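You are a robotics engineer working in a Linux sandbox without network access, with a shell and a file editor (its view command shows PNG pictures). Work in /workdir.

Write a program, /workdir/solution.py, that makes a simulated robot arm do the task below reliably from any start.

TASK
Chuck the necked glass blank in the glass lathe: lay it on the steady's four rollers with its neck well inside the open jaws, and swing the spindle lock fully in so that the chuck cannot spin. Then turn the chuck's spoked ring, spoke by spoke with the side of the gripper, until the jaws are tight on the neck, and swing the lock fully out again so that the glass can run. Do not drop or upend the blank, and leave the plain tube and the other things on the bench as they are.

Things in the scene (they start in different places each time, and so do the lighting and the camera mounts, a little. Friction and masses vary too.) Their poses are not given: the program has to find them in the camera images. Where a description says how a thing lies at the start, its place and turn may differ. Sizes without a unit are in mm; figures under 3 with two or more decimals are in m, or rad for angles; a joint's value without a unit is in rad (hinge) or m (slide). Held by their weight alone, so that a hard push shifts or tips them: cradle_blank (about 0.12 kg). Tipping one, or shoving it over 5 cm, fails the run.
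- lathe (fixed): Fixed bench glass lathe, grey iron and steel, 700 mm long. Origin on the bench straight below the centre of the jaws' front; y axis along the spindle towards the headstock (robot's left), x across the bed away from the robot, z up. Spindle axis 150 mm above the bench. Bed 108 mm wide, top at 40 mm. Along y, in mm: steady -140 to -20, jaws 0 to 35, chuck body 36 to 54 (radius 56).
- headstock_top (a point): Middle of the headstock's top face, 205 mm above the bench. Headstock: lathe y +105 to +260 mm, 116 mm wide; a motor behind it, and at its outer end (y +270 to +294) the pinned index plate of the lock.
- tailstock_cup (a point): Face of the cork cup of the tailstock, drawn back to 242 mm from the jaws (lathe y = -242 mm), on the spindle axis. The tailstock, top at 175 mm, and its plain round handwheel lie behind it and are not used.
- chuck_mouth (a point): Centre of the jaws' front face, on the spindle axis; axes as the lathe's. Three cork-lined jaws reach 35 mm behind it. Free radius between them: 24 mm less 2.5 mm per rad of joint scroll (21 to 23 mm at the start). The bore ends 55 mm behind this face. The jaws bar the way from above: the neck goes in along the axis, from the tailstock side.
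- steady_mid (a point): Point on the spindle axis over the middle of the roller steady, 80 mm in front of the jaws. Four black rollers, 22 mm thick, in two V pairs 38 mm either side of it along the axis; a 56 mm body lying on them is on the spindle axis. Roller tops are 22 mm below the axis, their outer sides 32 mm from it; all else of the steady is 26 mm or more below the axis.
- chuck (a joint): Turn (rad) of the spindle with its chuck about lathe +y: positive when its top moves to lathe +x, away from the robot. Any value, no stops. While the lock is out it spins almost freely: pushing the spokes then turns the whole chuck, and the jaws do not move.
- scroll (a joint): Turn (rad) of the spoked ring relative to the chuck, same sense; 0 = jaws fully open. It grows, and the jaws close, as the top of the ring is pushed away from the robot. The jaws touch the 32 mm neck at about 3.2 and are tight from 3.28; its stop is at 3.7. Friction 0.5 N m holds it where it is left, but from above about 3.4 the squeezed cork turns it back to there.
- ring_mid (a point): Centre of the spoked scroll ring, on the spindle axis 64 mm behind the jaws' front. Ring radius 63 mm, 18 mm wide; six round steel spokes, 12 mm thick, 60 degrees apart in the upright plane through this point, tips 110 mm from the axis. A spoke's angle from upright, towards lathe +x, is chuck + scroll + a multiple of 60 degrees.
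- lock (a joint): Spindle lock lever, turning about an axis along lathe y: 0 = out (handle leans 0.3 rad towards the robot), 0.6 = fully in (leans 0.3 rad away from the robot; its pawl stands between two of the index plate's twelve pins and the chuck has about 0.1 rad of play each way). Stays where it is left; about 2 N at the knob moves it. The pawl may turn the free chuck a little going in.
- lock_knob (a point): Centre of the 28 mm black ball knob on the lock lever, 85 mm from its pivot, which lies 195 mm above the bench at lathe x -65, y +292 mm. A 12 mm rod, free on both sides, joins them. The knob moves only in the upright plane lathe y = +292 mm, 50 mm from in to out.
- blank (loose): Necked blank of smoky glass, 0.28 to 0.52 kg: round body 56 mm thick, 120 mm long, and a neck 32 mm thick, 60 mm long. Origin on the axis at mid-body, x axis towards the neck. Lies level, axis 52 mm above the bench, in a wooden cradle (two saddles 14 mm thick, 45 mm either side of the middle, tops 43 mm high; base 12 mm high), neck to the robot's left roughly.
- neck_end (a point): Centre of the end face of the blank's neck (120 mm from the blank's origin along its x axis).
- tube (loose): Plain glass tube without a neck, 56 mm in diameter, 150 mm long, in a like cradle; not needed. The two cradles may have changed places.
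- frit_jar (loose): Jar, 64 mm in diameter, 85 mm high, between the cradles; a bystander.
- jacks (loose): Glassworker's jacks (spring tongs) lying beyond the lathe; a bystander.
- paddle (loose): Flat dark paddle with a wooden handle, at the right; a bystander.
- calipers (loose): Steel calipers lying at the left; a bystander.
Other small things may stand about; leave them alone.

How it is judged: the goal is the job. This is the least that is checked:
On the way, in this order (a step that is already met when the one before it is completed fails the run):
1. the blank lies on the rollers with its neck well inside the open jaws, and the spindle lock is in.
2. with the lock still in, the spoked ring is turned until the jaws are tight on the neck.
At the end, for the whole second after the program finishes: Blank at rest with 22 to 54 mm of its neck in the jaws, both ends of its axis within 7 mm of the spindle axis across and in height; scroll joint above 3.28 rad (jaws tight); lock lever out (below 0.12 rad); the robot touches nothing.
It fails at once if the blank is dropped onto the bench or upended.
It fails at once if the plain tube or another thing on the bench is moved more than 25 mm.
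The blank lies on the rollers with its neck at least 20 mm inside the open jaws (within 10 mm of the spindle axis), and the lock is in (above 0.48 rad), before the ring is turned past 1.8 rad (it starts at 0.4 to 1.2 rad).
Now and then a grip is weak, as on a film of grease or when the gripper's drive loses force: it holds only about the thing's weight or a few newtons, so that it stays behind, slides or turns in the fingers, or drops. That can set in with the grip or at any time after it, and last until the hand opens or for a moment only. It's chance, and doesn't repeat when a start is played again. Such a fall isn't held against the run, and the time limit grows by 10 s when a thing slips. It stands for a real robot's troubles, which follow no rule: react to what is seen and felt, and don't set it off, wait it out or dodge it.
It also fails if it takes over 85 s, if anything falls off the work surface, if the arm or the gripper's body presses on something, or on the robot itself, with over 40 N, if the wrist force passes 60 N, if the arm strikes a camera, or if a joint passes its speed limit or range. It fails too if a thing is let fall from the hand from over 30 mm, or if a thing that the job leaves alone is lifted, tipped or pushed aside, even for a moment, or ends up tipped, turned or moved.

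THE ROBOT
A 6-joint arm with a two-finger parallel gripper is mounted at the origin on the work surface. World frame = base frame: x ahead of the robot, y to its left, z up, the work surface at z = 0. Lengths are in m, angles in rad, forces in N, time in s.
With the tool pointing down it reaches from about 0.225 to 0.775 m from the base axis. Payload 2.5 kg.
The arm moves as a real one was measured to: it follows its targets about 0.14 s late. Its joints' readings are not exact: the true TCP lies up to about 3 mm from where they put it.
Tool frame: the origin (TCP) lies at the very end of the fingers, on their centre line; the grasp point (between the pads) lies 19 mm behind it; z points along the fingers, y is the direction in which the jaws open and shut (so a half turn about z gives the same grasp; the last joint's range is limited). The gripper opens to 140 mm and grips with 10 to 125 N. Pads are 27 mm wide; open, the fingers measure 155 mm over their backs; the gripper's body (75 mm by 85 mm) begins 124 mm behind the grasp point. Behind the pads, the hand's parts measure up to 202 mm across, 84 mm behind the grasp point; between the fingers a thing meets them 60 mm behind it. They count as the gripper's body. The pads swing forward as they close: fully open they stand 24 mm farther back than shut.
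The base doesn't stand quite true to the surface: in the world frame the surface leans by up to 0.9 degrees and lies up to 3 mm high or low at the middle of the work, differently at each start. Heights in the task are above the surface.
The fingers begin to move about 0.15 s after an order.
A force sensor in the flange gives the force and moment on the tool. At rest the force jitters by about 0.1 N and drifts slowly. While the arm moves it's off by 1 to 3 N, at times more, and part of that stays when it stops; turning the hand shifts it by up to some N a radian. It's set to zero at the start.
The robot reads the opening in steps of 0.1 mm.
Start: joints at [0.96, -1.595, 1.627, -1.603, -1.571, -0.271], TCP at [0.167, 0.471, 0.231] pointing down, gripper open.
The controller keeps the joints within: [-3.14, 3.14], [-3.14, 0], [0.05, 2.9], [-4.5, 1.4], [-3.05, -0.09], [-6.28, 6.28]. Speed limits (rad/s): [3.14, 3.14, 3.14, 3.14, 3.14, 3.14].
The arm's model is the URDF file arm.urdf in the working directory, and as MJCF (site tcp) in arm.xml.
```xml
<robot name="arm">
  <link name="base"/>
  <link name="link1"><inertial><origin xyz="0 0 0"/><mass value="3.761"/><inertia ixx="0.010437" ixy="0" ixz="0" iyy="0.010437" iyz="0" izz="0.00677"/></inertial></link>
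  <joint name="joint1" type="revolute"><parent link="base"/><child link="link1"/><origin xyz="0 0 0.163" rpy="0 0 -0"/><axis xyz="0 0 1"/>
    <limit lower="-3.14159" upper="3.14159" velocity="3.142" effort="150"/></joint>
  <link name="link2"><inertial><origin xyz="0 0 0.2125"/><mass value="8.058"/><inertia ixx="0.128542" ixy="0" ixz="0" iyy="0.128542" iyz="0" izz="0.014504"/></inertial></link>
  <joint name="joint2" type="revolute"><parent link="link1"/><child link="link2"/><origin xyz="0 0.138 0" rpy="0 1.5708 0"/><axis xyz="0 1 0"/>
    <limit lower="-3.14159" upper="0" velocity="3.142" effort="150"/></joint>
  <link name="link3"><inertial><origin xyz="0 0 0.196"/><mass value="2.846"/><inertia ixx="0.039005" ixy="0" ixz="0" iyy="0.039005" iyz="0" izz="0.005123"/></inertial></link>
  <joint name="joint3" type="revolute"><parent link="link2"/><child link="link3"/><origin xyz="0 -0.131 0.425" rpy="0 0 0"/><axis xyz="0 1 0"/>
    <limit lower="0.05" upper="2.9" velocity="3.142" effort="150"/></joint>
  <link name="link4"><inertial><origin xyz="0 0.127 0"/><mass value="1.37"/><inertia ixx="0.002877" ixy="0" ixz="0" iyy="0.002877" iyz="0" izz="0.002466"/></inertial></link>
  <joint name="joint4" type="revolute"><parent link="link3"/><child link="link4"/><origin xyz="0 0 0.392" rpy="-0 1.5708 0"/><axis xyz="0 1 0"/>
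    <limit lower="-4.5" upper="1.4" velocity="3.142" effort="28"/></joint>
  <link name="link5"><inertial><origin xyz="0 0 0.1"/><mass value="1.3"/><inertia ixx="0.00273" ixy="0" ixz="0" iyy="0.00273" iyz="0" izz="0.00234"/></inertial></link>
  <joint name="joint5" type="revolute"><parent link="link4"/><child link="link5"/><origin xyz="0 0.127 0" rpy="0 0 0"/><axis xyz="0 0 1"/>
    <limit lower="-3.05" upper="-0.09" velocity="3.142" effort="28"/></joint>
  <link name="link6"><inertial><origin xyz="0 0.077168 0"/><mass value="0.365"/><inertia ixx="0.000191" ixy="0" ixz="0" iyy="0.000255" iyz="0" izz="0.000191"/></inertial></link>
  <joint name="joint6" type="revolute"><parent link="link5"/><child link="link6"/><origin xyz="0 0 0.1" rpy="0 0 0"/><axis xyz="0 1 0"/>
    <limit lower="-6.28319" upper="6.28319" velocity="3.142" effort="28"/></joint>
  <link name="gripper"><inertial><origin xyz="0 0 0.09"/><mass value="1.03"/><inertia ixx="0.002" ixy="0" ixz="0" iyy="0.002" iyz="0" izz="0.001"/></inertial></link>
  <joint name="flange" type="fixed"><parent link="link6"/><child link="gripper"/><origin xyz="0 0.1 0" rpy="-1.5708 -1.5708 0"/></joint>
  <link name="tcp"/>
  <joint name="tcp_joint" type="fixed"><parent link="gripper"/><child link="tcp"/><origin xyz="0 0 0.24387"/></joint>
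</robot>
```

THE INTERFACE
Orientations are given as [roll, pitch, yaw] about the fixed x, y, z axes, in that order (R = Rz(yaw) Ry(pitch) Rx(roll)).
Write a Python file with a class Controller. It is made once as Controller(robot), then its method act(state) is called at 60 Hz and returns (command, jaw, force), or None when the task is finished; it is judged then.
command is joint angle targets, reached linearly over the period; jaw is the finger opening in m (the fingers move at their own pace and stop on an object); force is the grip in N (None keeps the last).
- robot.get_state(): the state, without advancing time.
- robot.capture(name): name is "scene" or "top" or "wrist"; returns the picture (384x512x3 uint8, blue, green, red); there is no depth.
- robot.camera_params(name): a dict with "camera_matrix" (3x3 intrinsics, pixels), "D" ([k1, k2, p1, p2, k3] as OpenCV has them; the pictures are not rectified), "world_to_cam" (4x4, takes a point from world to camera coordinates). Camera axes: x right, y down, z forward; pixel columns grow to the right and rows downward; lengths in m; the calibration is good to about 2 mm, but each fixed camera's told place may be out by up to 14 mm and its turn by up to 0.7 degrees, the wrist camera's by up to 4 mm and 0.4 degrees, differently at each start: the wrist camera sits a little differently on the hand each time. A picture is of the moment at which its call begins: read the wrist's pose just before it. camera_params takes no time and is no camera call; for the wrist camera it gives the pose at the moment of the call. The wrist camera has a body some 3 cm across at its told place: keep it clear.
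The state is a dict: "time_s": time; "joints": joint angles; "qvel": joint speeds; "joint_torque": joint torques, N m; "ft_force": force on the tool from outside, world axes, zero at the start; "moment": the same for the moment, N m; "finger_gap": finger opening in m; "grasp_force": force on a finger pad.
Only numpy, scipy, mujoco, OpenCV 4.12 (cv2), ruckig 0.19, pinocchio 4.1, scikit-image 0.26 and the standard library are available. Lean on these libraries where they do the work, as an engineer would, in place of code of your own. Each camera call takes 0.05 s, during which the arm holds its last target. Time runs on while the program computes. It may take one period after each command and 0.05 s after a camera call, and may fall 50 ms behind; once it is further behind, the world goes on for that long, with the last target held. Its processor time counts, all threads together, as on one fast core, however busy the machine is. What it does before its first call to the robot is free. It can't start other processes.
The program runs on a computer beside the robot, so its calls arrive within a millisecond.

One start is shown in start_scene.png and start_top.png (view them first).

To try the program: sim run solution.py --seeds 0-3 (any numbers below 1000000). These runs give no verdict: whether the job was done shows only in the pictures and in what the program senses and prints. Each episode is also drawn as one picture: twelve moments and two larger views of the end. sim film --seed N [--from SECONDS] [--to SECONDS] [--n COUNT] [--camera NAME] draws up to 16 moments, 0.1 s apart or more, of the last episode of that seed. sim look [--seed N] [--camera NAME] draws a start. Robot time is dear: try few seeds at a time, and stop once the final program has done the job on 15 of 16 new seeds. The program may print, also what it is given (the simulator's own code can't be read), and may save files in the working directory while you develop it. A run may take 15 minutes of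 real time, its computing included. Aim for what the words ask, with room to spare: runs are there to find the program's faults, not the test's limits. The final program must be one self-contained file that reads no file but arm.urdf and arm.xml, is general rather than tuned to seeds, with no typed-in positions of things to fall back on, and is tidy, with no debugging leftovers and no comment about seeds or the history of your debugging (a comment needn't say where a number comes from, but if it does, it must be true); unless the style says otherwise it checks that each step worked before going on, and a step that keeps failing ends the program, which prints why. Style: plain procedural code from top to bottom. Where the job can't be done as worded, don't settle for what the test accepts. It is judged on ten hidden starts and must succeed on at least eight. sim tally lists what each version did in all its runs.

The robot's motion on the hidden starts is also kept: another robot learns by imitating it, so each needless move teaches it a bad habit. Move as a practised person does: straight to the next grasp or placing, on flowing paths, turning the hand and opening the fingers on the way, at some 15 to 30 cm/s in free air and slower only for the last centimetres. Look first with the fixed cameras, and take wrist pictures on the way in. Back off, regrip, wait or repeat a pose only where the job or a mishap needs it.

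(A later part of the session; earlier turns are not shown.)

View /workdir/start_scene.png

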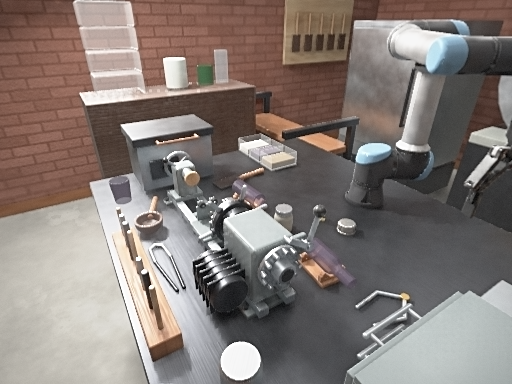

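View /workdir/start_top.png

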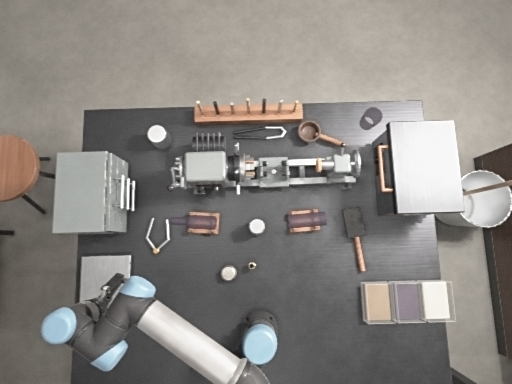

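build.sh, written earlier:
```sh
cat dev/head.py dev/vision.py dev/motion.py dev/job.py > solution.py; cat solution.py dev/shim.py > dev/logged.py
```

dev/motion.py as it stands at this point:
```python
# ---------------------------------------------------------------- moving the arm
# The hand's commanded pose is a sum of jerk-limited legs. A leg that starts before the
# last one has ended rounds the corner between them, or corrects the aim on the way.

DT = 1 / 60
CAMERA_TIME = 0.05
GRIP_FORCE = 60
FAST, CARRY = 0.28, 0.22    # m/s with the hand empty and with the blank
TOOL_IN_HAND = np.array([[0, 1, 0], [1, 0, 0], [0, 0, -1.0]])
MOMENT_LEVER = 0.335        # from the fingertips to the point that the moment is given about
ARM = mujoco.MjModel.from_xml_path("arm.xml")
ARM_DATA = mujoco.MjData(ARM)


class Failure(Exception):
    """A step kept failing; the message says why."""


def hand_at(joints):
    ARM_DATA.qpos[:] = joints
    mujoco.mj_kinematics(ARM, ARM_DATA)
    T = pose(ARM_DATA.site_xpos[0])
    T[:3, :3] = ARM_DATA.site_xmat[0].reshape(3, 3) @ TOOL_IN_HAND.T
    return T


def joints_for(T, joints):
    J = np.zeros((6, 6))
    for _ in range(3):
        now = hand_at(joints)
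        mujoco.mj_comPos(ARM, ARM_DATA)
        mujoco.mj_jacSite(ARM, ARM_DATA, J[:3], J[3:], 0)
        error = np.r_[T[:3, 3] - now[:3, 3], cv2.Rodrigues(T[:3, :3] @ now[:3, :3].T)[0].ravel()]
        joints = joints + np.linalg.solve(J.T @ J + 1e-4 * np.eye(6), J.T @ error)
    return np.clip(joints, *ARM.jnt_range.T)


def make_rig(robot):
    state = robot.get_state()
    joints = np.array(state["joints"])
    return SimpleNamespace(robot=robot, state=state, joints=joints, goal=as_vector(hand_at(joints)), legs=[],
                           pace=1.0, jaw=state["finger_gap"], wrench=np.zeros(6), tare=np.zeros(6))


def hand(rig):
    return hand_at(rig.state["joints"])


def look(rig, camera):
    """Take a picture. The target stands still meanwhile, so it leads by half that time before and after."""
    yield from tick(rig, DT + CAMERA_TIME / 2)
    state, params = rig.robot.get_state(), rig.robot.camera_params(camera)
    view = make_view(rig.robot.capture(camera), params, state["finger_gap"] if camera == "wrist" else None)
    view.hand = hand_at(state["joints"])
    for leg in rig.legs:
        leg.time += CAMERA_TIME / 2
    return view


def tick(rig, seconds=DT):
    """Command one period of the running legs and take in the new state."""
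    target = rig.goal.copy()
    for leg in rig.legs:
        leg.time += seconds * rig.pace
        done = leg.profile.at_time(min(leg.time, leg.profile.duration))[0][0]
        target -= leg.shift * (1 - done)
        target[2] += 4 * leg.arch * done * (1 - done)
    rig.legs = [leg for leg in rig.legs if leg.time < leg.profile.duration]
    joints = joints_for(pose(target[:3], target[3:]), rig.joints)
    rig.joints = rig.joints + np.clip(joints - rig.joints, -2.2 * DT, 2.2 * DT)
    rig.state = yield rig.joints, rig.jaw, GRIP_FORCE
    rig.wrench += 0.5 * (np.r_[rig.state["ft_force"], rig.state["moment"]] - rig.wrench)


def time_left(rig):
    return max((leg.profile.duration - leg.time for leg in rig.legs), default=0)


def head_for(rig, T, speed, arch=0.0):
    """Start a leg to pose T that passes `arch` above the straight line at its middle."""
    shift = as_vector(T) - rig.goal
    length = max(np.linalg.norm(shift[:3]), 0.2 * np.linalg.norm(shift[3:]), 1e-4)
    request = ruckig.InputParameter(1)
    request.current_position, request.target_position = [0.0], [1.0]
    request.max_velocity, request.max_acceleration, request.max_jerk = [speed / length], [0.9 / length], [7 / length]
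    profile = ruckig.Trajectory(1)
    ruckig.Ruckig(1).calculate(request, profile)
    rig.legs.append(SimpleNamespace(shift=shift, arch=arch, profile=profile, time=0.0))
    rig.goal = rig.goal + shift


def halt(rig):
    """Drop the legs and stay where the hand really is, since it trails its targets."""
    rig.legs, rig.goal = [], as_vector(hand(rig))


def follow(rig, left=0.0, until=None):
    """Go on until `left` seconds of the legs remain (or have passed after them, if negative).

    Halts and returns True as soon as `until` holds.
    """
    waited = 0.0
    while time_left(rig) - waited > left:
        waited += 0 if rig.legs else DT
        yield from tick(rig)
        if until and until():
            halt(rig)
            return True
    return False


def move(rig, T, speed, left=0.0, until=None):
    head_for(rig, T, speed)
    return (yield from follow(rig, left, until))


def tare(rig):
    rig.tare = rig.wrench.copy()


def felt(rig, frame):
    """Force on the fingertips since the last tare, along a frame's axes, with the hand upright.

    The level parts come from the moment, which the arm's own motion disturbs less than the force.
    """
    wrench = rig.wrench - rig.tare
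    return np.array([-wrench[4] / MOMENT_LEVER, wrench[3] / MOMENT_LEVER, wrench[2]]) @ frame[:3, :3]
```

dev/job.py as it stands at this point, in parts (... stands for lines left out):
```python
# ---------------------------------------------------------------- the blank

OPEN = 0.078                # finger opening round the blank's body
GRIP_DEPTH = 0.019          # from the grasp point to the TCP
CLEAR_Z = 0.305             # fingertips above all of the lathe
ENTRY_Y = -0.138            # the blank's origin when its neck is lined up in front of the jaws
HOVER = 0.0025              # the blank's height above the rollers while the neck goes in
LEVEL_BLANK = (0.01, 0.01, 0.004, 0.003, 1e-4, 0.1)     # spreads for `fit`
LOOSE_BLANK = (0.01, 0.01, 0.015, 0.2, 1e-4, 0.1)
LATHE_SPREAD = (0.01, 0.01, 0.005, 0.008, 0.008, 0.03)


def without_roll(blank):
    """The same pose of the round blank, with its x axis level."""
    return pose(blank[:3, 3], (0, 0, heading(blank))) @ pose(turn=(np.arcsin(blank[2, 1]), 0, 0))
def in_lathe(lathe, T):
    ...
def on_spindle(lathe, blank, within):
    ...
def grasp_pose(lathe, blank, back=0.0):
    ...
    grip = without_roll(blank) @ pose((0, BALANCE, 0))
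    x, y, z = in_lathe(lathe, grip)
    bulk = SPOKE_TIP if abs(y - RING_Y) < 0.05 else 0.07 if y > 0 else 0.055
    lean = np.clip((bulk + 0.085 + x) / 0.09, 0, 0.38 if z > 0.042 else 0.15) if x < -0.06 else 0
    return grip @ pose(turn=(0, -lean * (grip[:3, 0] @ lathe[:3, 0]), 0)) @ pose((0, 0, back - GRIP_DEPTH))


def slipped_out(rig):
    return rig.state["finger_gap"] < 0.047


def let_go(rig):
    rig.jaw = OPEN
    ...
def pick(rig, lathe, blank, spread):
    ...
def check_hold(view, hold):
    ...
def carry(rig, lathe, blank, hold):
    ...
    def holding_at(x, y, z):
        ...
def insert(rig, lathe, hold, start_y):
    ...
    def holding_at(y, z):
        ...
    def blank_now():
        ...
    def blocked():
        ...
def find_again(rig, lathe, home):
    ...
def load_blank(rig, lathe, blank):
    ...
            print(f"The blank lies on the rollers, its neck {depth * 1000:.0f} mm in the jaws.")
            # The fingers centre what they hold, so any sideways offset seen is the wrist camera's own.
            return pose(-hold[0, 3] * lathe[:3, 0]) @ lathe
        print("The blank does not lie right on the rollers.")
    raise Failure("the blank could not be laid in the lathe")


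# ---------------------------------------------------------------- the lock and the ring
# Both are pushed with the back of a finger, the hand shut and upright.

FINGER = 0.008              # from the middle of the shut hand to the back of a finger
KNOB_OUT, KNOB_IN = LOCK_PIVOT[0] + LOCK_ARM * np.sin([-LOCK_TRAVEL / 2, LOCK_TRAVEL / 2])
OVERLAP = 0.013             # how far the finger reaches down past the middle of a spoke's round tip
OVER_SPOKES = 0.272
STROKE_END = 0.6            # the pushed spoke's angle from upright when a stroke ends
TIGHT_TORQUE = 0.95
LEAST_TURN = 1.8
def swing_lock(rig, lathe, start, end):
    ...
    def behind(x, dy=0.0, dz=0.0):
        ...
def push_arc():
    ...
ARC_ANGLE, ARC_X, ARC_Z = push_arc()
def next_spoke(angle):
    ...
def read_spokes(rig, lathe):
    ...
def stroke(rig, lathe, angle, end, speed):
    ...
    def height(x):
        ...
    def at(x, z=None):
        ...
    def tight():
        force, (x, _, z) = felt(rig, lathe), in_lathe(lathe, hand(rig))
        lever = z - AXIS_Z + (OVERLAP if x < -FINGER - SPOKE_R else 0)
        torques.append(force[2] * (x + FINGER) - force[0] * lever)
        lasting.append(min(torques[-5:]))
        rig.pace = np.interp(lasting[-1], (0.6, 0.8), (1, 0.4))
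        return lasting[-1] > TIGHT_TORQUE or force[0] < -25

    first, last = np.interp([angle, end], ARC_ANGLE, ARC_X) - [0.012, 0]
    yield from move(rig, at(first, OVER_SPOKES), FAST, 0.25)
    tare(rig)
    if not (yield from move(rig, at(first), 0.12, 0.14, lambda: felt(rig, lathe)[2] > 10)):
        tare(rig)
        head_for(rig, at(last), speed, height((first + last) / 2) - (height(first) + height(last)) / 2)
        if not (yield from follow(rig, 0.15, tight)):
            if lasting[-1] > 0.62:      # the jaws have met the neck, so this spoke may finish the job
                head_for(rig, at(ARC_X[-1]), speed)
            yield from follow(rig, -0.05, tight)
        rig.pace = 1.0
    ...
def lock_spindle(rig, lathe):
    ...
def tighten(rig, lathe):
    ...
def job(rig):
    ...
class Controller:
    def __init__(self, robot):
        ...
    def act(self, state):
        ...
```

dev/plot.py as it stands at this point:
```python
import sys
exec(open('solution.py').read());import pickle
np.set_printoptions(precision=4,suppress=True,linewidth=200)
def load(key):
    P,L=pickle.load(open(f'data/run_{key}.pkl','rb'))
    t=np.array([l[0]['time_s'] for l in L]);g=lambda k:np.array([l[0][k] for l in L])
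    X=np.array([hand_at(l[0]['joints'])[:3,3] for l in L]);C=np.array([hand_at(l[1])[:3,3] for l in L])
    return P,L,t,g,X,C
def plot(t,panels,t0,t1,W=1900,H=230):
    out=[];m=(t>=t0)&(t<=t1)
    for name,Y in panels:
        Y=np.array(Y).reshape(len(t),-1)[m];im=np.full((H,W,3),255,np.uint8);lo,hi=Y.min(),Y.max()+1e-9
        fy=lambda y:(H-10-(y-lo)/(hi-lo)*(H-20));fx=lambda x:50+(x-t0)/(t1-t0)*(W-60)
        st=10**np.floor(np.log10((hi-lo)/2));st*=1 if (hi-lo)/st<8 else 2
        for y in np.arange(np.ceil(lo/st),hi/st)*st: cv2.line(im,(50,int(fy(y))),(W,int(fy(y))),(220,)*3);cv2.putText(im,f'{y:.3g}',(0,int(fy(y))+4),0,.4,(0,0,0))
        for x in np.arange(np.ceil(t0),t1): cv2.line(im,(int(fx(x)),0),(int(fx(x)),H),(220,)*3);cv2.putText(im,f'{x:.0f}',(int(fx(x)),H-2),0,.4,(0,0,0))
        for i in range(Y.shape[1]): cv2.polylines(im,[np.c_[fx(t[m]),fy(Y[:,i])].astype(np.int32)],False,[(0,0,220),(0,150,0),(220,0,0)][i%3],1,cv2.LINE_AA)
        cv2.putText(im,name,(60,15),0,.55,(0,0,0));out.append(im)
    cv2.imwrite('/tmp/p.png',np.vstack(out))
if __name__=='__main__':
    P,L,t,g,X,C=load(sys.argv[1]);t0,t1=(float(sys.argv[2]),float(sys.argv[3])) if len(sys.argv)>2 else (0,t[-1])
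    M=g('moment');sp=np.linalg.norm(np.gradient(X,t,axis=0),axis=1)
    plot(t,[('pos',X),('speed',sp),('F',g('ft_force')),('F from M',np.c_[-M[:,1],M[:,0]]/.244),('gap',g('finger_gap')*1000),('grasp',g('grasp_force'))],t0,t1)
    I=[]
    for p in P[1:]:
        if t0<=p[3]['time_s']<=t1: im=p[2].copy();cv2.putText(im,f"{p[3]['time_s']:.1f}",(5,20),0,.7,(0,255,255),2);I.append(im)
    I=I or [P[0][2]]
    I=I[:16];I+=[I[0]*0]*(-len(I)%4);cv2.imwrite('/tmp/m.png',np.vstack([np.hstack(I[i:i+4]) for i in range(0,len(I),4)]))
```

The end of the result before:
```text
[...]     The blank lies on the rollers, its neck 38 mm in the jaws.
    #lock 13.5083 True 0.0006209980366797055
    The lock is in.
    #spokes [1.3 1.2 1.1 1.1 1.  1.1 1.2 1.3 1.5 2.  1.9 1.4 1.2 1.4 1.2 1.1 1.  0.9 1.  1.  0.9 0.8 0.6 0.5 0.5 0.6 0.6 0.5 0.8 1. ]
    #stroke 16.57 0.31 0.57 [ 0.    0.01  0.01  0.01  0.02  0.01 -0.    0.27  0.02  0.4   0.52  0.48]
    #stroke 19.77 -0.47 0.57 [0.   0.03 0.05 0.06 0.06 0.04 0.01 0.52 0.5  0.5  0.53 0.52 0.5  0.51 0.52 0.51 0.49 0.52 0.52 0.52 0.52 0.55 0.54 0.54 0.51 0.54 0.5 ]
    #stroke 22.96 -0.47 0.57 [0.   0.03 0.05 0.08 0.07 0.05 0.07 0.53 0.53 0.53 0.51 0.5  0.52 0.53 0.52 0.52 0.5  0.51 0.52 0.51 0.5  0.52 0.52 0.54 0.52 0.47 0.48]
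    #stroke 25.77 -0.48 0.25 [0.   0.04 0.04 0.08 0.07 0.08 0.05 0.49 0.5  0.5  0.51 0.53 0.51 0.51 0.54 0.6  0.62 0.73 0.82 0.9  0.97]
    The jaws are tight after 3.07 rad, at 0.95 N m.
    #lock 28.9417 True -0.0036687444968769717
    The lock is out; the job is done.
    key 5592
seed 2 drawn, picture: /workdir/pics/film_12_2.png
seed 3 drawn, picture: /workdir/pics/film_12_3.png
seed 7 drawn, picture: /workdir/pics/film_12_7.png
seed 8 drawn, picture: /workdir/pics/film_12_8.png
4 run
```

```bash
cd /workdir; sim film --seed 2 --from 3.1 --to 3.81 --n 8 --camera wrist;  sim film --seed 2 --from 3.1 --to 3.81 --n 8 --camera scene
```

```text
picture: /workdir/pics/part_0_2.png
picture: /workdir/pics/part_1_2.png
```

View /workdir/pics/part_0_2.png

View /workdir/pics/part_1_2.png

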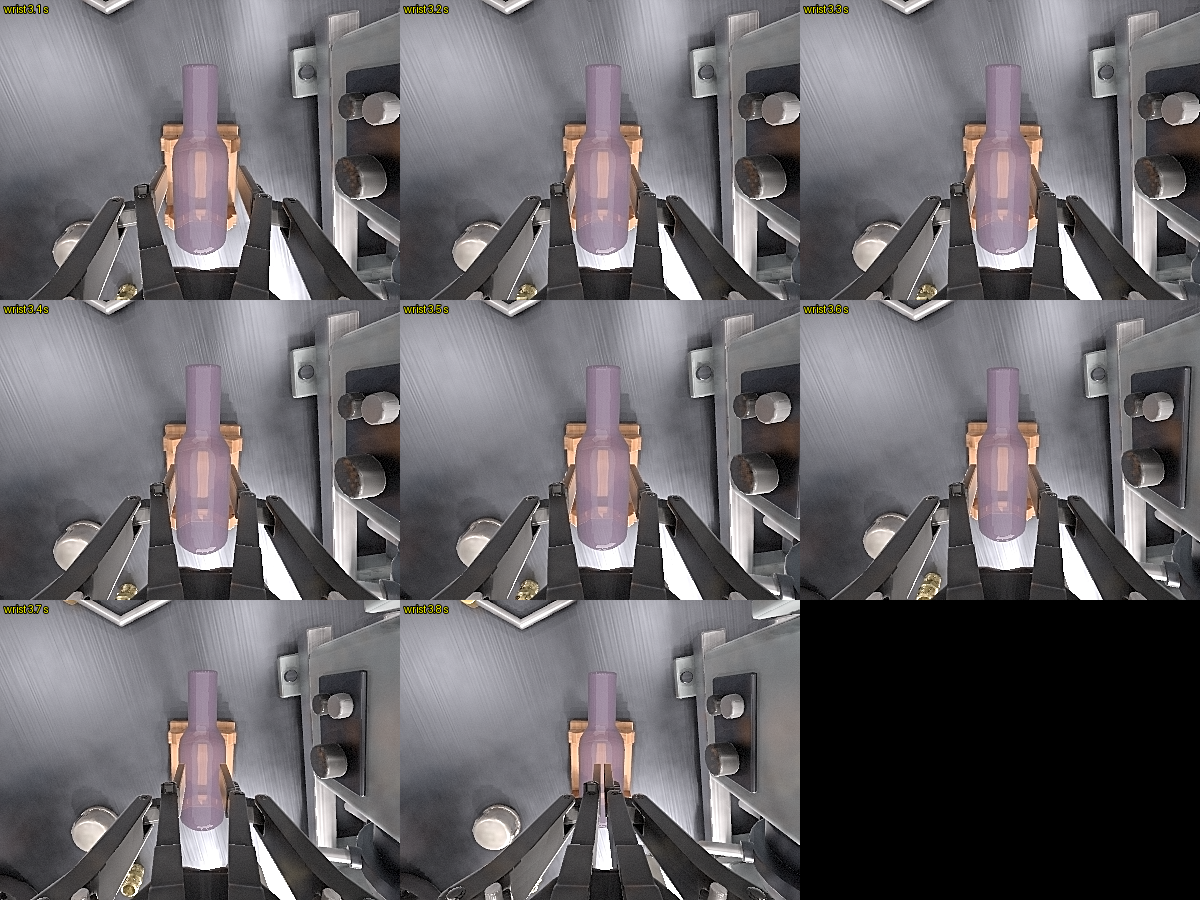

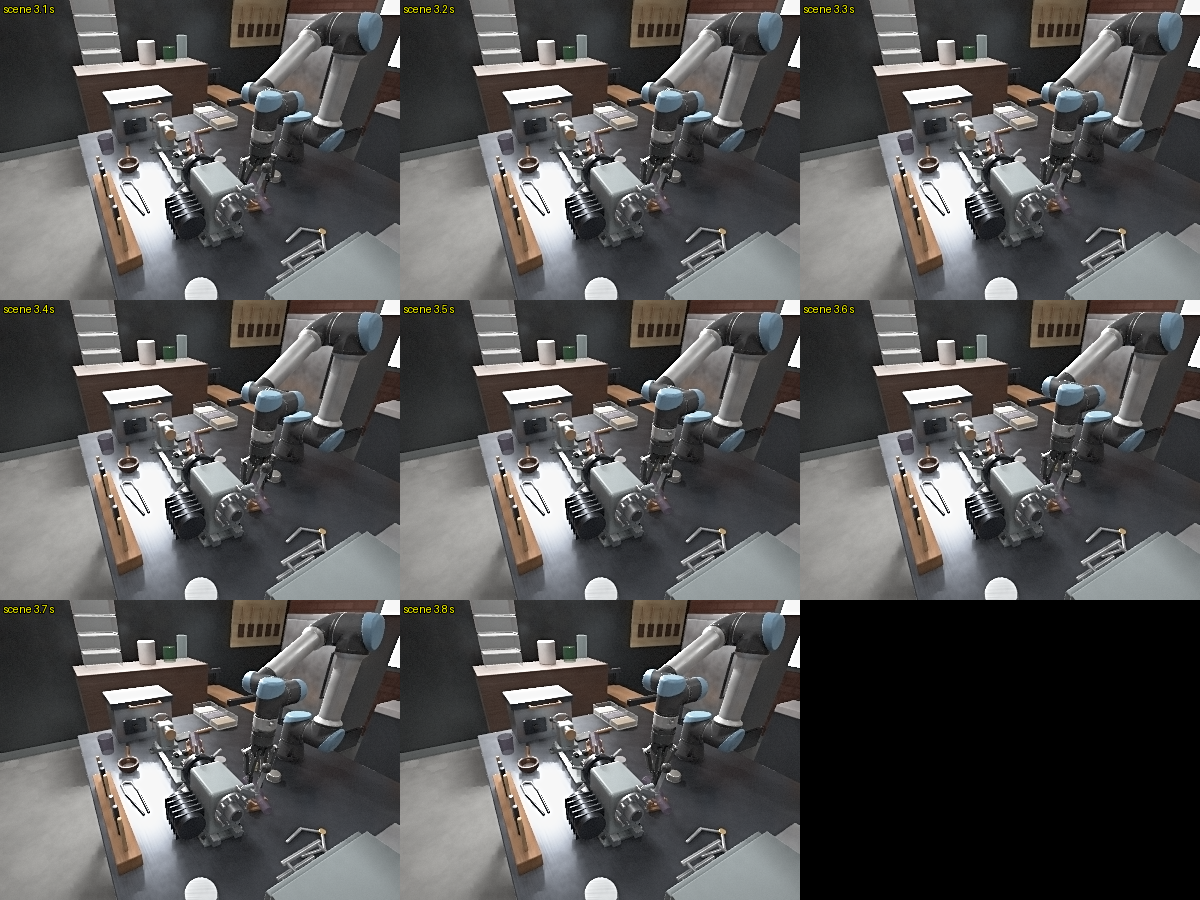

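```bash
cd /workdir; python3 - <<'E'
s=open('dev/motion.py').read()
s=s.replace('''def hand_at(joints):''','''class Mishap(Exception):
    """A try with the blank went wrong in a way that another try may mend."""


def hand_at(joints):''')
s=s.replace("pace=1.0, jaw=state[\"finger_gap\"], wrench","pace=1.0, jaw=state[\"finger_gap\"], holding=False, wrench")
s=s.replace('''rig.state["moment"]] - rig.wrench)
''','''rig.state["moment"]] - rig.wrench)
    if rig.holding and rig.state["finger_gap"] < EMPTY_GAP:
        rig.holding, rig.legs, rig.goal = False, [], target
        raise Mishap("the blank slipped out of the fingers")
''').replace("GRIP_FORCE = 60\n","GRIP_FORCE = 60\nEMPTY_GAP = 0.049           # fingers closer than this do not hold the blank's body\n")
open('dev/motion.py','w').write(s)

s=open('dev/job.py').read()
a=s.index("def slipped_out");b=s.index("# ---------------------------------------------------------------- the lock and")
s=s[:a]+'''def fit_lying_blank(view, guess):
    """Refine the pose of the blank at rest. It is taken to be level unless it clearly is not."""
    blank, share = fit([view], "glass", blank_model, guess, LOOSE_BLANK)
    if abs(blank[2, 1]) < 0.09:
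        level = pose((*blank[:2, 3], guess[2, 3]), (0, 0, heading(blank)))
        blank, share = fit([view], "glass", blank_model, level, LEVEL_BLANK, (3, 2, 2))
    return blank, share


def check_hold(view, hold):
    """The blank's pose in the hand, corrected by a wrist picture."""
    blank, share = fit([view], "glass", blank_model, view.hand @ hold, HELD_BLANK)
    loose, _ = fit([view], "glass", blank_model, blank, LOOSE_BLANK, (3, 2))
    print('#hold', as_vector(inverse(view.hand) @ blank), round(share, 2), as_vector(inverse(view.hand) @ loose)[3])
    if share < 0.45 or abs(loose[2, 1] - blank[2, 1]) > 0.05:       # it has slid or turned in the fingers
        guesses = [view.hand @ pose((hold[0, 3], y, z), (pitch, 0, 0)) @ pose((0, -BALANCE, 0))
                   for y in (-0.02, -0.01, 0, 0.01, 0.02) for z in (0.005, GRIP_DEPTH) for pitch in np.arange(-0.9, 0.91, 0.15)]
        guess = max(guesses + [loose], key=lambda T: contrast(view, "glass", T, blank_model(eye_in(view, T))[None], 5)[0])
        blank, share = fit([view], "glass", blank_model, guess, LOOSE_BLANK, (8, 5, 3, 2, 2))
        print('#moved in hand', as_vector(inverse(view.hand) @ blank), share)
    return without_roll(inverse(view.hand) @ blank) if share > 0.4 else hold


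def let_go(rig):
    rig.jaw, rig.holding = OPEN, False
    if not (yield from follow(rig, -1.0, lambda: rig.state["finger_gap"] > 0.066)):
        raise Failure("the fingers do not open")


def pick(rig, lathe, blank):
    """Come down on the blank, correcting the aim by wrist pictures, and grip it. Returns its pose."""
    rig.jaw = OPEN
    head_for(rig, grasp_pose(lathe, blank, 0.125), FAST)
    for left in (0.4, -0.2):
        yield from follow(rig, left)
        view = yield from look(rig, "wrist")
        seen, _ = search(view, "glass", blank, blank_model(eye_in(view, blank))[::2], 0.035, 0.0035, width=4)
        seen, share = fit_lying_blank(view, seen)
        print('#b1', as_vector(seen), share, blank_score(view, seen))
        if share > 0.4:
            break
    else:
        raise Mishap("the blank is not where it was seen")
    head_for(rig, grasp_pose(lathe, seen, 0.125), FAST)
    yield from follow(rig, 0.28)
    yield from move(rig, grasp_pose(lathe, seen, 0.02), 0.18, 0.55)
    closer, share = fit_lying_blank((yield from look(rig, "wrist")), seen)
    print('#b2', as_vector(closer), share)
    if share < 0.3:
        raise Mishap("the blank has moved")
    head_for(rig, grasp_pose(lathe, closer, 0.02), FAST)
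    tare(rig)

    def blocked():
        return felt(rig, lathe)[2] > 10

    if (yield from follow(rig, 0.24, blocked)) or (yield from move(rig, grasp_pose(lathe, closer), 0.08, 0.0, blocked)):
        raise Mishap("the fingers were stopped on the way down")
    for _ in range(3):
        rig.jaw, rig.holding = SQUEEZE, True
        for _ in range(40):
            yield from tick(rig)
            if rig.state["grasp_force"] > 0.7 * GRIP_FORCE:
                print('#grip', rig.state['time_s'], rig.state['finger_gap'], rig.state['grasp_force'])
                return closer
        print("The grip is weak; gripping again.")
        yield from let_go(rig)
    raise Mishap("the grip stays weak")


def put_back(rig, lathe, blank, hold, corner):
    """Lay the blank down where it was picked up."""
    yield from move(rig, lathe @ pose(corner) @ inverse(hold), CARRY, 0.35)
    for height, left in ((0.11, 0.3), (0.02, 0.15)):
        yield from move(rig, pose((0, 0, height)) @ blank @ inverse(hold), CARRY, left)
    tare(rig)
    yield from move(rig, pose((0, 0, -0.01)) @ blank @ inverse(hold), 0.025, -0.1, lambda: felt(rig, lathe)[2] > 5)


def carry(rig, lathe, blank, hold):
    """Lift the blank and bring it over the steady. Returns the lathe and the hold as seen on the way."""
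    def holding_at(*where):
        return lathe @ pose(where) @ inverse(hold)

    x, y, z = in_lathe(lathe, blank)
    yield from move(rig, grasp_pose(lathe, blank, max(0.15 - z, 0.04)), CARRY, 0.35)
    if y > -0.08:           # round the spokes
        corner = (np.sign(x) * max(abs(x), 0.19), -0.08, 0.18)
    else:
        corner = (np.sign(x) * max(abs(x), 0.14), (y + ENTRY_Y) / 2, 0.18)
    if abs(x) > 0.06:
        yield from move(rig, holding_at(*corner), CARRY, 0.35)
    head_for(rig, holding_at(0, ENTRY_Y, 0.185), 0.16)
    views = []
    for left in (0.85, 0.45):
        yield from follow(rig, left)
        view = yield from look(rig, "wrist")
        seen = lathe
        if not views:
            seen, _ = search(view, "grey", lathe, steady_model(eye_in(view, lathe))[::2], 0.018, 0.003, width=2.5)
        seen, share = fit(views + [view], "grey", steady_model, seen, LATHE_SPREAD)
        print('#lathe', as_vector(seen @ pose((0, -.08, .15))), share)
        if share > 0.35:
            lathe, views = seen, views + [view]
        yield from tick(rig)
        hold = check_hold(view, hold)
        if abs(hold[2, 1]) > 0.35:
            yield from put_back(rig, lathe, blank, hold, corner)
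            raise Mishap("the blank turned in the fingers")
        head_for(rig, holding_at(0, ENTRY_Y, 0.185), CARRY)
    if not views:
        yield from put_back(rig, lathe, blank, hold, corner)
        raise Mishap("the steady could not be made out")
    yield from follow(rig, 0.22)
    return lathe, hold


def insert(rig, lathe, hold, start_y):
    """Lower the blank to just above the rollers, slide its neck into the jaws and set it down."""
    def holding_at(y, z):
        return lathe @ pose((0, y, z)) @ inverse(hold)

    def height_now():
        return in_lathe(lathe, hand(rig) @ hold)[2]

    def touches():
        return felt(rig, lathe)[2] > 4.5

    def blocked():
        """Give way to what the rollers and jaws push sideways or up, and tell if that is not enough."""
        force = felt(rig, lathe)
        excess = force - np.clip(force, -2.5, 2.5)
        rig.goal[:3] += lathe[:3, :3] @ (excess * [1, 0, 1]) * 3e-4 * DT
        return np.linalg.norm(force * [1, 2, 0.8]) > 16

    tare(rig)
    height = AXIS_Z + HOVER
    if (yield from move(rig, holding_at(start_y, height), 0.06, 0.06, touches)):
        hold = check_hold((yield from look(rig, "wrist")), hold)
        height = np.clip(height_now() + 0.001, height, height + 0.003)
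        print('#touch early', height)
        yield from move(rig, holding_at(start_y, height), 0.04)
    for _ in range(3):
        if not (yield from move(rig, holding_at(STEADY_Y, height), 0.055, 0.04, blocked)):
            break
        print("The neck did not go in; backing off and feeling for the rollers.")
        yield from move(rig, holding_at(start_y, height + 0.002), 0.06, -0.1)
        hold = check_hold((yield from look(rig, "wrist")), hold)
        yield from move(rig, holding_at(start_y, height + 0.002), 0.06, -0.1)
        tare(rig)
        yield from move(rig, holding_at(start_y, AXIS_Z - 0.012), 0.015, -0.1, touches)
        height = height_now() + 0.0015
        yield from move(rig, holding_at(start_y, height), 0.04)
    else:
        raise Failure("the neck does not go into the jaws")
    print('#slide force', felt(rig, lathe))
    hit = yield from move(rig, pose(rig.goal[:3] - [0, 0, 0.010], rig.goal[3:]), 0.012, -0.1, touches)
    print('#set', rig.state['time_s'], hit, in_lathe(lathe, hand(rig) @ hold), felt(rig, lathe))
    yield from let_go(rig)


def check_seat(rig, lathe):
    """Rise from the blank and see on the way that it lies on the rollers with its neck well in."""
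    yield from move(rig, lathe @ pose((0, -0.06, 0.29)), FAST, 0.55)
    view = yield from look(rig, "wrist")
    seated = lathe @ pose((0, STEADY_Y, AXIS_Z))
    blank, share = fit([view], "glass", blank_model, seated, (0.005, 0.02, 0.002, 0.01, 1e-4, 0.03), (10, 5, 2, 2))
    depth = in_lathe(lathe, blank)[1] + NECK_END
    print('#seated', as_vector(inverse(lathe) @ blank), share)
    if share < 0.35 or not on_spindle(lathe, blank, 0.006) or not 0.028 < depth < 0.052:
        raise Mishap("the blank does not lie right on the rollers")
    print(f"The blank lies on the rollers, its neck {depth * 1000:.0f} mm in the jaws.")


def find_again(rig, lathe, last, home):
    """Open the hand and look for the blank, from near to far, until it is seen to lie still."""
    rig.jaw, rig.holding = OPEN, False
    here = pose(rig.goal[:3], rig.goal[3:])
    yield from follow(rig, -1.0, lambda: rig.state["finger_gap"] > 0.066)
    near = here @ pose((0, 0, max(0.16 - here[2, 3], 0.03)))
    above = pose((*near[:2, 3], max(near[2, 3], CLEAR_Z)), (0, 0, heading(here)))
    aside = pose((*home[:2, 3], CLEAR_Z))
    heights = lathe[2, 3] + np.array([BODY_R, CRADLE_Z, 0.1, AXIS_Z])
    for station, camera in ((near, "wrist"), (above, "wrist"), (above, "top"), (aside, "top")):
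        yield from move(rig, station, FAST)
        for _ in range(10):
            view = yield from look(rig, camera)
            blank = find_blank(view, heights, 0.6, 0.024, np.arange(-0.2, 0.21, 0.1))
            print('#again', rig.state['time_s'], camera, None if blank is None else as_vector(blank))
            if blank is None:
                break
            if np.linalg.norm((blank - last)[:2, 3]) < 0.004:
                return blank
            last = blank
    raise Failure("the blank is nowhere to be seen at rest")


def load_blank(rig, lathe, blank):
    """Lay the blank on the rollers with its neck in the jaws. Returns the lathe's exact pose."""
    home = hand(rig)
    from_top = True
    for attempt in range(4):
        if attempt:
            blank = yield from find_again(rig, lathe, blank, home)
            above = grasp_pose(lathe, blank, 0.125)
            if np.linalg.norm((above - hand(rig))[:2, 3]) > 0.04:
                for T in (hand(rig), above):
                    yield from move(rig, pose((0, 0, CLEAR_Z - T[2, 3])) @ T, FAST, 0.25)
        try:
            seen = yield from pick(rig, lathe, blank)
            if from_top:    # the top camera's error is much the same for the blank and the lathe
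                lathe = pose((seen - blank)[:3, 3] * [1, 1, 0]) @ lathe
            blank, hold, from_top = seen, pose((0, -BALANCE, GRIP_DEPTH)), False
            if on_spindle(lathe, blank, 0.012):
                hold = check_hold((yield from look(rig, "wrist")), hold)
                yield from insert(rig, lathe, hold, in_lathe(lathe, blank)[1])
            else:
                lathe, hold = yield from carry(rig, lathe, blank, hold)
                yield from insert(rig, lathe, hold, ENTRY_Y)
            yield from check_seat(rig, lathe)
        except Mishap as mishap:
            print(f"Trying again: {mishap}.")
        else:
            # The fingers centre what they hold, so any sideways offset seen is the wrist camera's own.
            return pose(-hold[0, 3] * lathe[:3, 0]) @ lathe
    raise Failure("the blank could not be laid in the lathe")


'''+s[b:]
s=s.replace("GRIP_DEPTH = 0.019 ","SQUEEZE = 0.044             # the opening ordered to grip it: the fingers do not snap shut if it slips\nGRIP_DEPTH = 0.019 ").replace("HOVER = 0.0025 ","HOVER = 0.003  ")
s=s.replace("LOOSE_BLANK = (","HELD_BLANK = (0.005, 0.005, 0.005, 0.003, 1e-4, 0.02)\nLOOSE_BLANK = (")
s=s.replace('''        if not (yield from follow(rig, 0.15, tight)):
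            if lasting[-1] > 0.62:      # the jaws have met the neck, so this spoke may finish the job
                head_for(rig, at(ARC_X[-1]), speed)
            yield from follow(rig, -0.05, tight)
''','''        if not (yield from follow(rig, -0.03, tight)) and lasting[-1] > 0.62:
            # The jaws have met the neck, so this spoke can finish the job.
            yield from move(rig, at(ARC_X[-1]), speed, -0.05, tight)
''')
open('dev/job.py','w').write(s)
E
cat > dev/shim.py <<'E'

import pickle
np.set_printoptions(precision=4,suppress=True,linewidth=200)
_C=Controller
class _R:
    def __init__(s,r,f): s.r=r;s.f=f
    def get_state(s): return s.r.get_state()
    def camera_params(s,n): return s.r.camera_params(n)
    def capture(s,n):
        st=s.r.get_state();p=s.r.camera_params(n);im=s.r.capture(n);pickle.dump((n,p,im,st),s.f);return im
class Controller:
    def __init__(s,robot):
        key=int(abs(np.array(robot.camera_params('top')['world_to_cam'])[0,3])*1e6);print('key',key)
        s.f=open(f'data/log_{key}.pkl','wb');s.c=_C(_R(robot,s.f))
    def act(s,st):
        c=s.c.act(st)
        if c is not None: pickle.dump((st,np.array(c[0]),c[1]),s.f);s.f.flush()
        return c
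E
python3 - <<'E'
s=open('/workdir/dev/plot.py').read()
s=s.replace("    P,L=pickle.load(open(f'data/run_{key}.pkl','rb'))\n","""    f=open(f'data/log_{key}.pkl','rb');P=[];L=[]
    while True:
        try: r=pickle.load(f)
        except Exception: break
        (P if len(r)==4 else L).append(r)
""")
open('/workdir/dev/plot.py','w').write(s)
E
sh dev/build.sh; sim run dev/logged.py --seeds 2,12,13,15,25,28 | cut -c1-210
```

```text
seed 2: ran (28.1 s, 0.15 s of it while the program computed)
  peaks (forces smoothed over 0.04 s; joint_speed as a share of its limit): {'wrist_N': 16.29, 'joint_speed': 0.24}
  printed:
    key 41374
    #top [ 0.5956  0.0282 -0.      0.     -0.     -0.0705] 0.8697183098591549 [-0.195   0.1417  0.0518 -0.      0.     -0.1688] 0.7845466136932373
    #b1 [ 0.4047  0.1743  0.0519  0.     -0.     -0.2454] 0.5625 1.0
    #b2 [ 0.4041  0.1757  0.0515 -0.0001  0.     -0.2442] 0.7222222222222222
    #grip 3.2 0.05346000000000001 59.72692787647247
    #lathe [ 0.5826 -0.0562  0.1489  0.0015 -0.0079 -0.0801] 0.6879432624113475
    #hold [ 0.001  -0.012   0.0185  0.0003 -0.     -0.0093] 0.66 0.01568645015251154
    #lathe [ 0.5829 -0.0562  0.1477  0.0025 -0.013  -0.0748] 0.6035714285714285
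    #hold [ 0.0011 -0.012   0.0185  0.0005 -0.     -0.0089] 0.79 0.0073749535562517305
    #slide force [-0.0511  0.1834 -0.0153]
    #set 8.1667 True [-0.0003 -0.0804  0.1523] [-2.3874 -0.6092  4.937 ]
    #seated [-0.0008 -0.0818  0.1506  0.0018 -0.      0.0002] 0.5777777777777777
    The blank lies on the rollers, its neck 38 mm in the jaws.
    #lock 12.4667 True 0.001533551548168928
    The lock is in.
    #spokes [1.4 1.5 1.8 1.7 1.8 1.2 0.9 0.8 0.8 0.7 0.6 0.6 0.7 0.6 0.7 0.8 0.9 0.9 0.8 0.8 0.7 0.8 0.8 0.6 0.7 0.8 0.7 0.9 1.2 1.1]
    #stroke 15.68 0.07 0.56 [0.   0.02 0.03 0.05 0.04 0.02 0.01 0.01 0.07 0.52 0.55 0.54 0.55 0.54 0.51 0.47]
    #stroke 18.9 -0.49 0.56 [ 0.    0.02  0.01  0.02  0.03  0.08 -0.    0.4   0.5   0.53  0.48  0.49  0.48  0.47  0.48  0.51  0.49  0.52  0.53  0.53  0.53  0.5   0.52  0.57  0.55  0.54  0.49]
    #stroke 22.75 -0.48 0.71 [0.   0.02 0.03 0.09 0.08 0.05 0.02 0.45 0.51 0.49 0.48 0.49 0.49 0.49 0.5  0.5  0.5  0.51 0.52 0.52 0.53 0.53 0.51 0.57 0.6  0.65 0.7  0.76 0.77 0.79 0.81 0.84 0.84 0.86 0.92 0.96 
    The jaws are tight after 2.73 rad, at 0.96 N m.
    #lock 26.05 True -0.004587320930308655
    The lock is out; the job is done.
seed 12: ran (26.17 s, 0.14 s of it while the program computed)
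  peaks (forces smoothed over 0.04 s; joint_speed as a share of its limit): {'wrist_N': 16.99, 'joint_speed': 0.26}
  printed:
    key 26522
    #top [ 0.6054  0.0786 -0.      0.     -0.     -0.0477] 0.7711267605633803 [-0.1422  0.1169  0.0516 -0.      0.     -0.2356] 0.9014431953430175
    #b1 [ 0.4693  0.1902  0.0511 -0.0001  0.     -0.2832] 0.71875 1.0
    #b2 [ 0.4686  0.1913  0.0528 -0.0002  0.     -0.2882] 0.6777777777777778
    #grip 3.2417 0.05319600000000001 60.74030041694641
    #lathe [ 0.6031 -0.0108  0.1544 -0.0056 -0.0026 -0.0567] 0.6357142857142857
    #hold [ 0.     -0.0118  0.0192 -0.     -0.      0.001 ] 0.82 0.0008217941580880119
    #lathe [ 0.6033 -0.0107  0.1536 -0.0078 -0.0047 -0.0561] 0.7096774193548387
    #hold [-0.0005 -0.0118  0.0189  0.0001 -0.     -0.0039] 0.85 0.006768659088600364
    #slide force [-0.0809  0.3319  0.1889]
    #set 8.1583 True [-0.0002 -0.0801  0.1514] [-2.5138  0.0116  6.3372]
    #seated [-0.0011 -0.0811  0.1501  0.0023  0.     -0.0004] 0.5888888888888889
    The blank lies on the rollers, its neck 39 mm in the jaws.
    #lock 12.4417 True 0.002110804713510335
    The lock is in.
    #spokes [0.9 0.8 0.8 0.8 0.9 0.9 1.  1.2 1.  1.7 2.1 1.8 1.3 1.8 1.3 1.2 1.2 1.1 1.3 1.2 0.9 0.7 1.  1.1 0.9 0.8 0.7 0.6 0.7 0.8]
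    #stroke 16.93 -0.7 0.57 [0.   0.11 0.22 0.17 0.16 0.15 0.16 0.58 0.62 0.57 0.55 0.53 0.51 0.55 0.55 0.53 0.51 0.52 0.51 0.52 0.49 0.51 0.51 0.5  0.49 0.5  0.49 0.53 0.5  0.49 0.47]
    #stroke 20.79 -0.47 0.76 [0.   0.03 0.06 0.05 0.04 0.01 0.1  0.49 0.51 0.5  0.5  0.49 0.48 0.49 0.5  0.5  0.47 0.49 0.49 0.49 0.51 0.5  0.48 0.5  0.56 0.61 0.66 0.69 0.72 0.76 0.78 0.81 0.84 0.88 0.89 0.94 
    The jaws are tight after 2.50 rad, at 0.96 N m.
    #lock 24.125 True -0.0053436385876462905
    The lock is out; the job is done.
seed 13: ran (36.34 s, 0.14 s of it while the program computed)
  peaks (forces smoothed over 0.04 s; joint_speed as a share of its limit): {'wrist_N': 26.66, 'joint_speed': 0.29}
  printed:
    key 41978
    #top [ 0.6758  0.0644 -0.      0.      0.     -0.0431] 0.852112676056338 [-0.1869  0.0852  0.0522  0.     -0.     -0.3192] 0.7042230367660522
    #b1 [ 0.4823  0.143   0.052  -0.      0.     -0.3639] 0.71875 0.9426389694213867
    #b2 [ 0.4816  0.1443  0.0545 -0.0002  0.     -0.359 ] 0.7111111111111111
    #grip 3.5083 0.05319600000000001 60.34884523967776
    #lathe [ 0.6601 -0.0254  0.1524  0.0005  0.0036 -0.0485] 0.65
    #hold [ 0.0024 -0.0123  0.0184 -0.0001  0.     -0.01  ] 0.72 -0.0010843617099795977
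    #lathe [ 0.6613 -0.0259  0.1498  0.0003  0.0032 -0.041 ] 0.6129032258064516
    #hold [ 0.0026 -0.0122  0.0185  0.0001 -0.     -0.0088] 0.78 0.008669139665967862
    #slide force [ 0.0383  0.0997 -0.0565]
    #set 8.225 True [-0.0003 -0.0801  0.1516] [-2.0459 -0.3486  5.0658]
    #seated [-0.0009 -0.0811  0.1504  0.0038 -0.      0.002 ] 0.5888888888888889
    The blank lies on the rollers, its neck 39 mm in the jaws.
    #lock 11.925 True 0.018615138067969224
    The pawl stands on a pin; turning the chuck a little.
    #spokes [1.1 1.1 0.9 0.8 0.6 0.5 0.6 0.6 0.7 0.6 0.6 0.6 0.5 0.5 0.5 0.4 0.4 0.5 0.8 0.8 1.  1.1 1.3 1.3 1.4 1.3 1.4 1.3 1.  1. ]
    #stroke 15.16 -0.21 0.03 [0.   0.   0.03 0.06 0.06 0.06 0.04 0.04 0.21 0.05 0.11 0.04 0.04 0.05 0.05 0.23 0.14 0.08]
    #lock 17.1917 True 0.01875710436157619
    The pawl stands on a pin; turning the chuck a little.
    #spokes [1.7 1.6 1.5 1.3 1.  0.9 0.8 0.7 0.8 0.8 0.7 0.5 0.6 0.6 0.7 0.7 0.9 0.8 0.8 0.8 0.8 0.7 0.6 0.9 0.7 1.  1.  1.1 1.  1. ]
    #stroke 20.44 0.0 0.24 [ 0.    0.03  0.04  0.04  0.03  0.03  0.02  0.02  0.01  0.01  0.1   0.05  0.03  0.04  0.02  0.01 -0.02]
    #lock 22.8417 True -0.00016802210749188723
    The lock is in.
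    #spokes [1.  1.  1.  1.1 1.2 1.2 1.2 1.2 1.1 1.5 1.4 1.7 1.7 1.3 1.  0.8 0.7 0.6 0.7 0.7 0.7 0.7 0.7 0.9 0.8 0.8 0.5 0.3 0.4 0.6]
    #stroke 27.24 -0.66 0.57 [0.   0.04 0.09 0.07 0.04 0.09 0.4  0.43 0.48 0.48 0.51 0.52 0.53 0.54 0.53 0.52 0.5  0.5  0.51 0.54 0.52 0.52 0.53 0.53 0.52 0.54 0.54 0.55 0.56 0.53]
    #stroke 31.04 -0.48 0.75 [0.   0.07 0.09 0.06 0.04 0.04 0.01 0.5  0.52 0.54 0.55 0.53 0.51 0.51 0.51 0.52 0.49 0.52 0.52 0.53 0.54 0.51 0.5  0.56 0.58 0.61 0.65 0.67 0.69 0.75 0.79 0.83 0.84 0.87 0.93 0.99]
    The jaws are tight after 2.46 rad, at 0.96 N m.
    #lock 34.2917 True -0.0031168100408720395
    The lock is out; the job is done.
seed 15: ran (27.92 s, 0.14 s of it while the program computed)
  peaks (forces smoothed over 0.04 s; joint_speed as a share of its limit): {'wrist_N': 17.35, 'joint_speed': 0.33}
  printed:
    key 28614
    #top [ 0.5968  0.0135 -0.      0.      0.     -0.0719] 0.7359154929577465 [-0.1267 -0.2174  0.0515 -0.     -0.      0.1098] 0.7588614463806153
    #b1 [ 0.4548 -0.2053  0.0473 -0.     -0.      0.0461] 0.7714285714285715 0.9611200332641602
    #b2 [ 0.4528 -0.1998  0.0466 -0.0002 -0.      0.0413] 0.7
    #grip 4.4083 0.05332800000000001 60.073097348213196
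    #lathe [ 0.5898 -0.0691  0.1503  0.0026 -0.003  -0.0817] 0.61875
    #hold [-0.0031 -0.0107  0.0207  0.0002  0.      0.0036] 0.69 0.009927929857367816
    #lathe [ 0.5897 -0.0693  0.1494  0.005  -0.0089 -0.0807] 0.5613496932515337
    #hold [-0.0031 -0.0107  0.021   0.0005  0.      0.0037] 0.67 0.010223582981660565
    #slide force [-0.1487  0.198  -0.4624]
    #set 8.425 True [-0.0003 -0.08    0.1504] [-3.3082  0.5087  6.6011]
    #seated [-0.0012 -0.082   0.1512  0.0014 -0.      0.0035] 0.5666666666666667
    The blank lies on the rollers, its neck 38 mm in the jaws.
    #lock 12.725 True 0.0013913831628487097
    The lock is in.
    #spokes [1.3 1.2 1.  0.7 0.6 0.5 0.5 0.5 0.6 0.6 0.6 0.7 0.8 0.9 0.9 1.  1.2 1.5 1.4 1.3 1.2 1.1 1.1 1.  1.  1.2 1.2 1.4 1.2 1.1]
    #stroke 16.61 -0.45 0.57 [ 0.    0.08  0.07  0.1   0.1   0.09  0.07  0.04 -0.01  0.    0.4   0.52  0.55  0.54  0.52  0.53  0.49  0.5   0.5   0.49  0.48  0.47  0.47  0.47  0.46  0.43]
    #stroke 19.81 -0.48 0.57 [0.   0.09 0.17 0.18 0.13 0.11 0.17 0.62 0.6  0.56 0.54 0.53 0.52 0.53 0.52 0.53 0.49 0.5  0.49 0.49 0.49 0.47 0.46 0.45 0.47 0.44 0.42]
    #stroke 22.68 -0.48 0.26 [0.   0.02 0.08 0.1  0.07 0.06 0.14 0.55 0.56 0.55 0.52 0.51 0.5  0.52 0.55 0.59 0.61 0.71 0.8  0.88 0.94 0.99]
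    The jaws are tight after 2.81 rad, at 0.95 N m.
    #lock 25.875 True -0.004456457998430405
    The lock is out; the job is done.
seed 25: ran (30.44 s, 0.16 s of it while the program computed)
  peaks (forces smoothed over 0.04 s; joint_speed as a share of its limit): {'wrist_N': 17.07, 'joint_speed': 0.37}
  printed:
    key 18732
    #top [ 0.5379 -0.0223 -0.      0.      0.     -0.0143] 0.7007042253521126 [-0.1382  0.1363  0.0521 -0.     -0.      0.139 ] 0.8049850463867188
    #b1 [0.4148 0.1182 0.0515 0.     0.     0.1197] 0.6307692307692307 1.0
    #b2 [ 0.4144  0.1195  0.0527 -0.0002 -0.      0.1208] 0.7444444444444445
    #grip 3.475 0.05332800000000001 61.13721549510956
    #lathe [ 0.5503 -0.1011  0.1481 -0.0036  0.0103 -0.0232] 0.6541353383458647
    #hold [-0.0022 -0.0123  0.0188  0.0003  0.      0.0039] 0.82 0.014110469848387118
    #lathe [ 0.5499 -0.1004  0.1496 -0.0072  0.0156 -0.0194] 0.7084870848708487
    #hold [-0.002  -0.0123  0.0185  0.0004  0.      0.0057] 0.66 -0.001540193711008134
    #slide force [0.0111 0.3706 0.7408]
    #set 8.425 True [-0.0002 -0.0801  0.1516] [-1.9927  0.2195  5.2383]
    #seated [-0.0011 -0.0818  0.1498  0.002  -0.     -0.0075] 0.6
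    The blank lies on the rollers, its neck 38 mm in the jaws.
    #lock 12.8083 True -0.001053121292885699
    The lock is in.
    #spokes [1.5 1.6 1.4 1.1 0.9 0.8 0.6 0.6 0.5 0.4 0.4 0.3 0.3 0.3 0.4 0.6 0.6 0.5 0.6 0.6 0.6 0.4 0.7 0.9 1.2 1.3 1.2 1.2 1.2 1.2]
    #stroke 16.07 0.03 0.57 [0.   0.02 0.03 0.04 0.03 0.02 0.01 0.08 0.52 0.54 0.54 0.53 0.53 0.54 0.54 0.47 0.48]
    #stroke 19.27 -0.48 0.57 [ 0.   -0.01  0.06  0.07  0.06  0.02  0.02  0.47  0.53  0.5   0.54  0.53  0.52  0.53  0.53  0.54  0.49  0.55  0.55  0.55  0.55  0.55  0.54  0.58  0.56  0.54  0.51]
    #stroke 22.48 -0.48 0.57 [0.   0.11 0.13 0.1  0.08 0.03 0.04 0.51 0.55 0.58 0.58 0.58 0.57 0.55 0.54 0.53 0.49 0.54 0.55 0.55 0.53 0.52 0.53 0.55 0.52 0.48 0.44]
    #stroke 25.29 -0.48 0.23 [0.   0.05 0.11 0.08 0.09 0.05 0.05 0.51 0.56 0.56 0.54 0.58 0.56 0.55 0.56 0.6  0.61 0.75 0.85 0.93 1.  ]
    The jaws are tight after 3.34 rad, at 0.96 N m.
    #lock 28.3917 True -0.0018639379926563143
    The lock is out; the job is done.
seed 28: ran (28.21 s, 0.16 s of it while the program computed)
  peaks (forces smoothed over 0.04 s; joint_speed as a share of its limit): {'wrist_N': 16.02, 'joint_speed': 0.39}
  printed:
    key 23649
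    #top [ 0.6422  0.0852 -0.      0.      0.     -0.0617] 0.778169014084507 [-0.2378  0.1533  0.0519  0.      0.      0.4713] 0.9241489410400391
    #b1 [ 0.4205  0.2424  0.0513 -0.     -0.      0.3992] 0.75 1.0
    #b2 [ 0.4194  0.2426  0.0527 -0.0001 -0.      0.3996] 0.6777777777777778
    #grip 3.0417 0.05346000000000001 59.84074652194977
    #lathe [ 0.6402 -0.0065  0.1529 -0.0021 -0.0098 -0.0877] 0.7659574468085106
    #hold [-0.0009 -0.0124  0.018   0.0001 -0.     -0.0017] 0.74 0.0018401521444203616
    #lathe [ 0.6405 -0.0066  0.152  -0.0021 -0.0137 -0.0832] 0.6857142857142857
    #hold [-0.0009 -0.0125  0.0181  0.     -0.     -0.0007] 0.63 0.0007760326766864015
    #slide force [-0.0931  0.2649 -0.5977]
    #set 8.4583 True [-0.0003 -0.08    0.1506] [-2.3475 -0.0761  4.6612]
    #seated [ 0.0001 -0.0824  0.148   0.0046  0.      0.0012] 0.6111111111111112
    The blank lies on the rollers, its neck 38 mm in the jaws.
    #lock 12.775 True 0.0009996858414752577
    The lock is in.
    #spokes [0.9 0.8 0.9 1.1 1.  1.2 1.4 1.6 1.6 1.8 1.6 1.4 1.1 1.1 1.  1.1 1.1 1.1 1.  1.1 0.8 0.7 0.5 0.5 0.5 0.6 0.4 0.3 0.5 0.9]
    #stroke 15.82 0.31 0.57 [ 0.    0.    0.01  0.01  0.02  0.01 -0.    0.11  0.03  0.61  0.51  0.47]
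    #stroke 19.02 -0.48 0.57 [ 0.    0.05  0.03  0.03  0.03 -0.01  0.01  0.43  0.51  0.49  0.46  0.46  0.48  0.48  0.5   0.49  0.49  0.53  0.54  0.54  0.54  0.55  0.56  0.57  0.54  0.52  0.5 ]
    #stroke 22.88 -0.48 0.72 [0.   0.06 0.05 0.07 0.05 0.08 0.06 0.47 0.51 0.48 0.5  0.52 0.51 0.53 0.52 0.51 0.49 0.53 0.53 0.53 0.54 0.54 0.5  0.54 0.57 0.66 0.69 0.72 0.75 0.78 0.81 0.85 0.86 0.86 0.9  0.96 
    The jaws are tight after 2.50 rad, at 0.96 N m.
    #lock 26.1583 True -0.004021387658019834
    The lock is out; the job is done.
seed 2 drawn, picture: /workdir/pics/film_18_2.png
seed 12 drawn, picture: /workdir/pics/film_18_12.png
seed 13 drawn, picture: /workdir/pics/film_18_13.png
seed 15 drawn, picture: /workdir/pics/film_18_15.png
seed 25 drawn, picture: /workdir/pics/film_18_25.png
seed 28 drawn, picture: /workdir/pics/film_18_28.png
6 run
```

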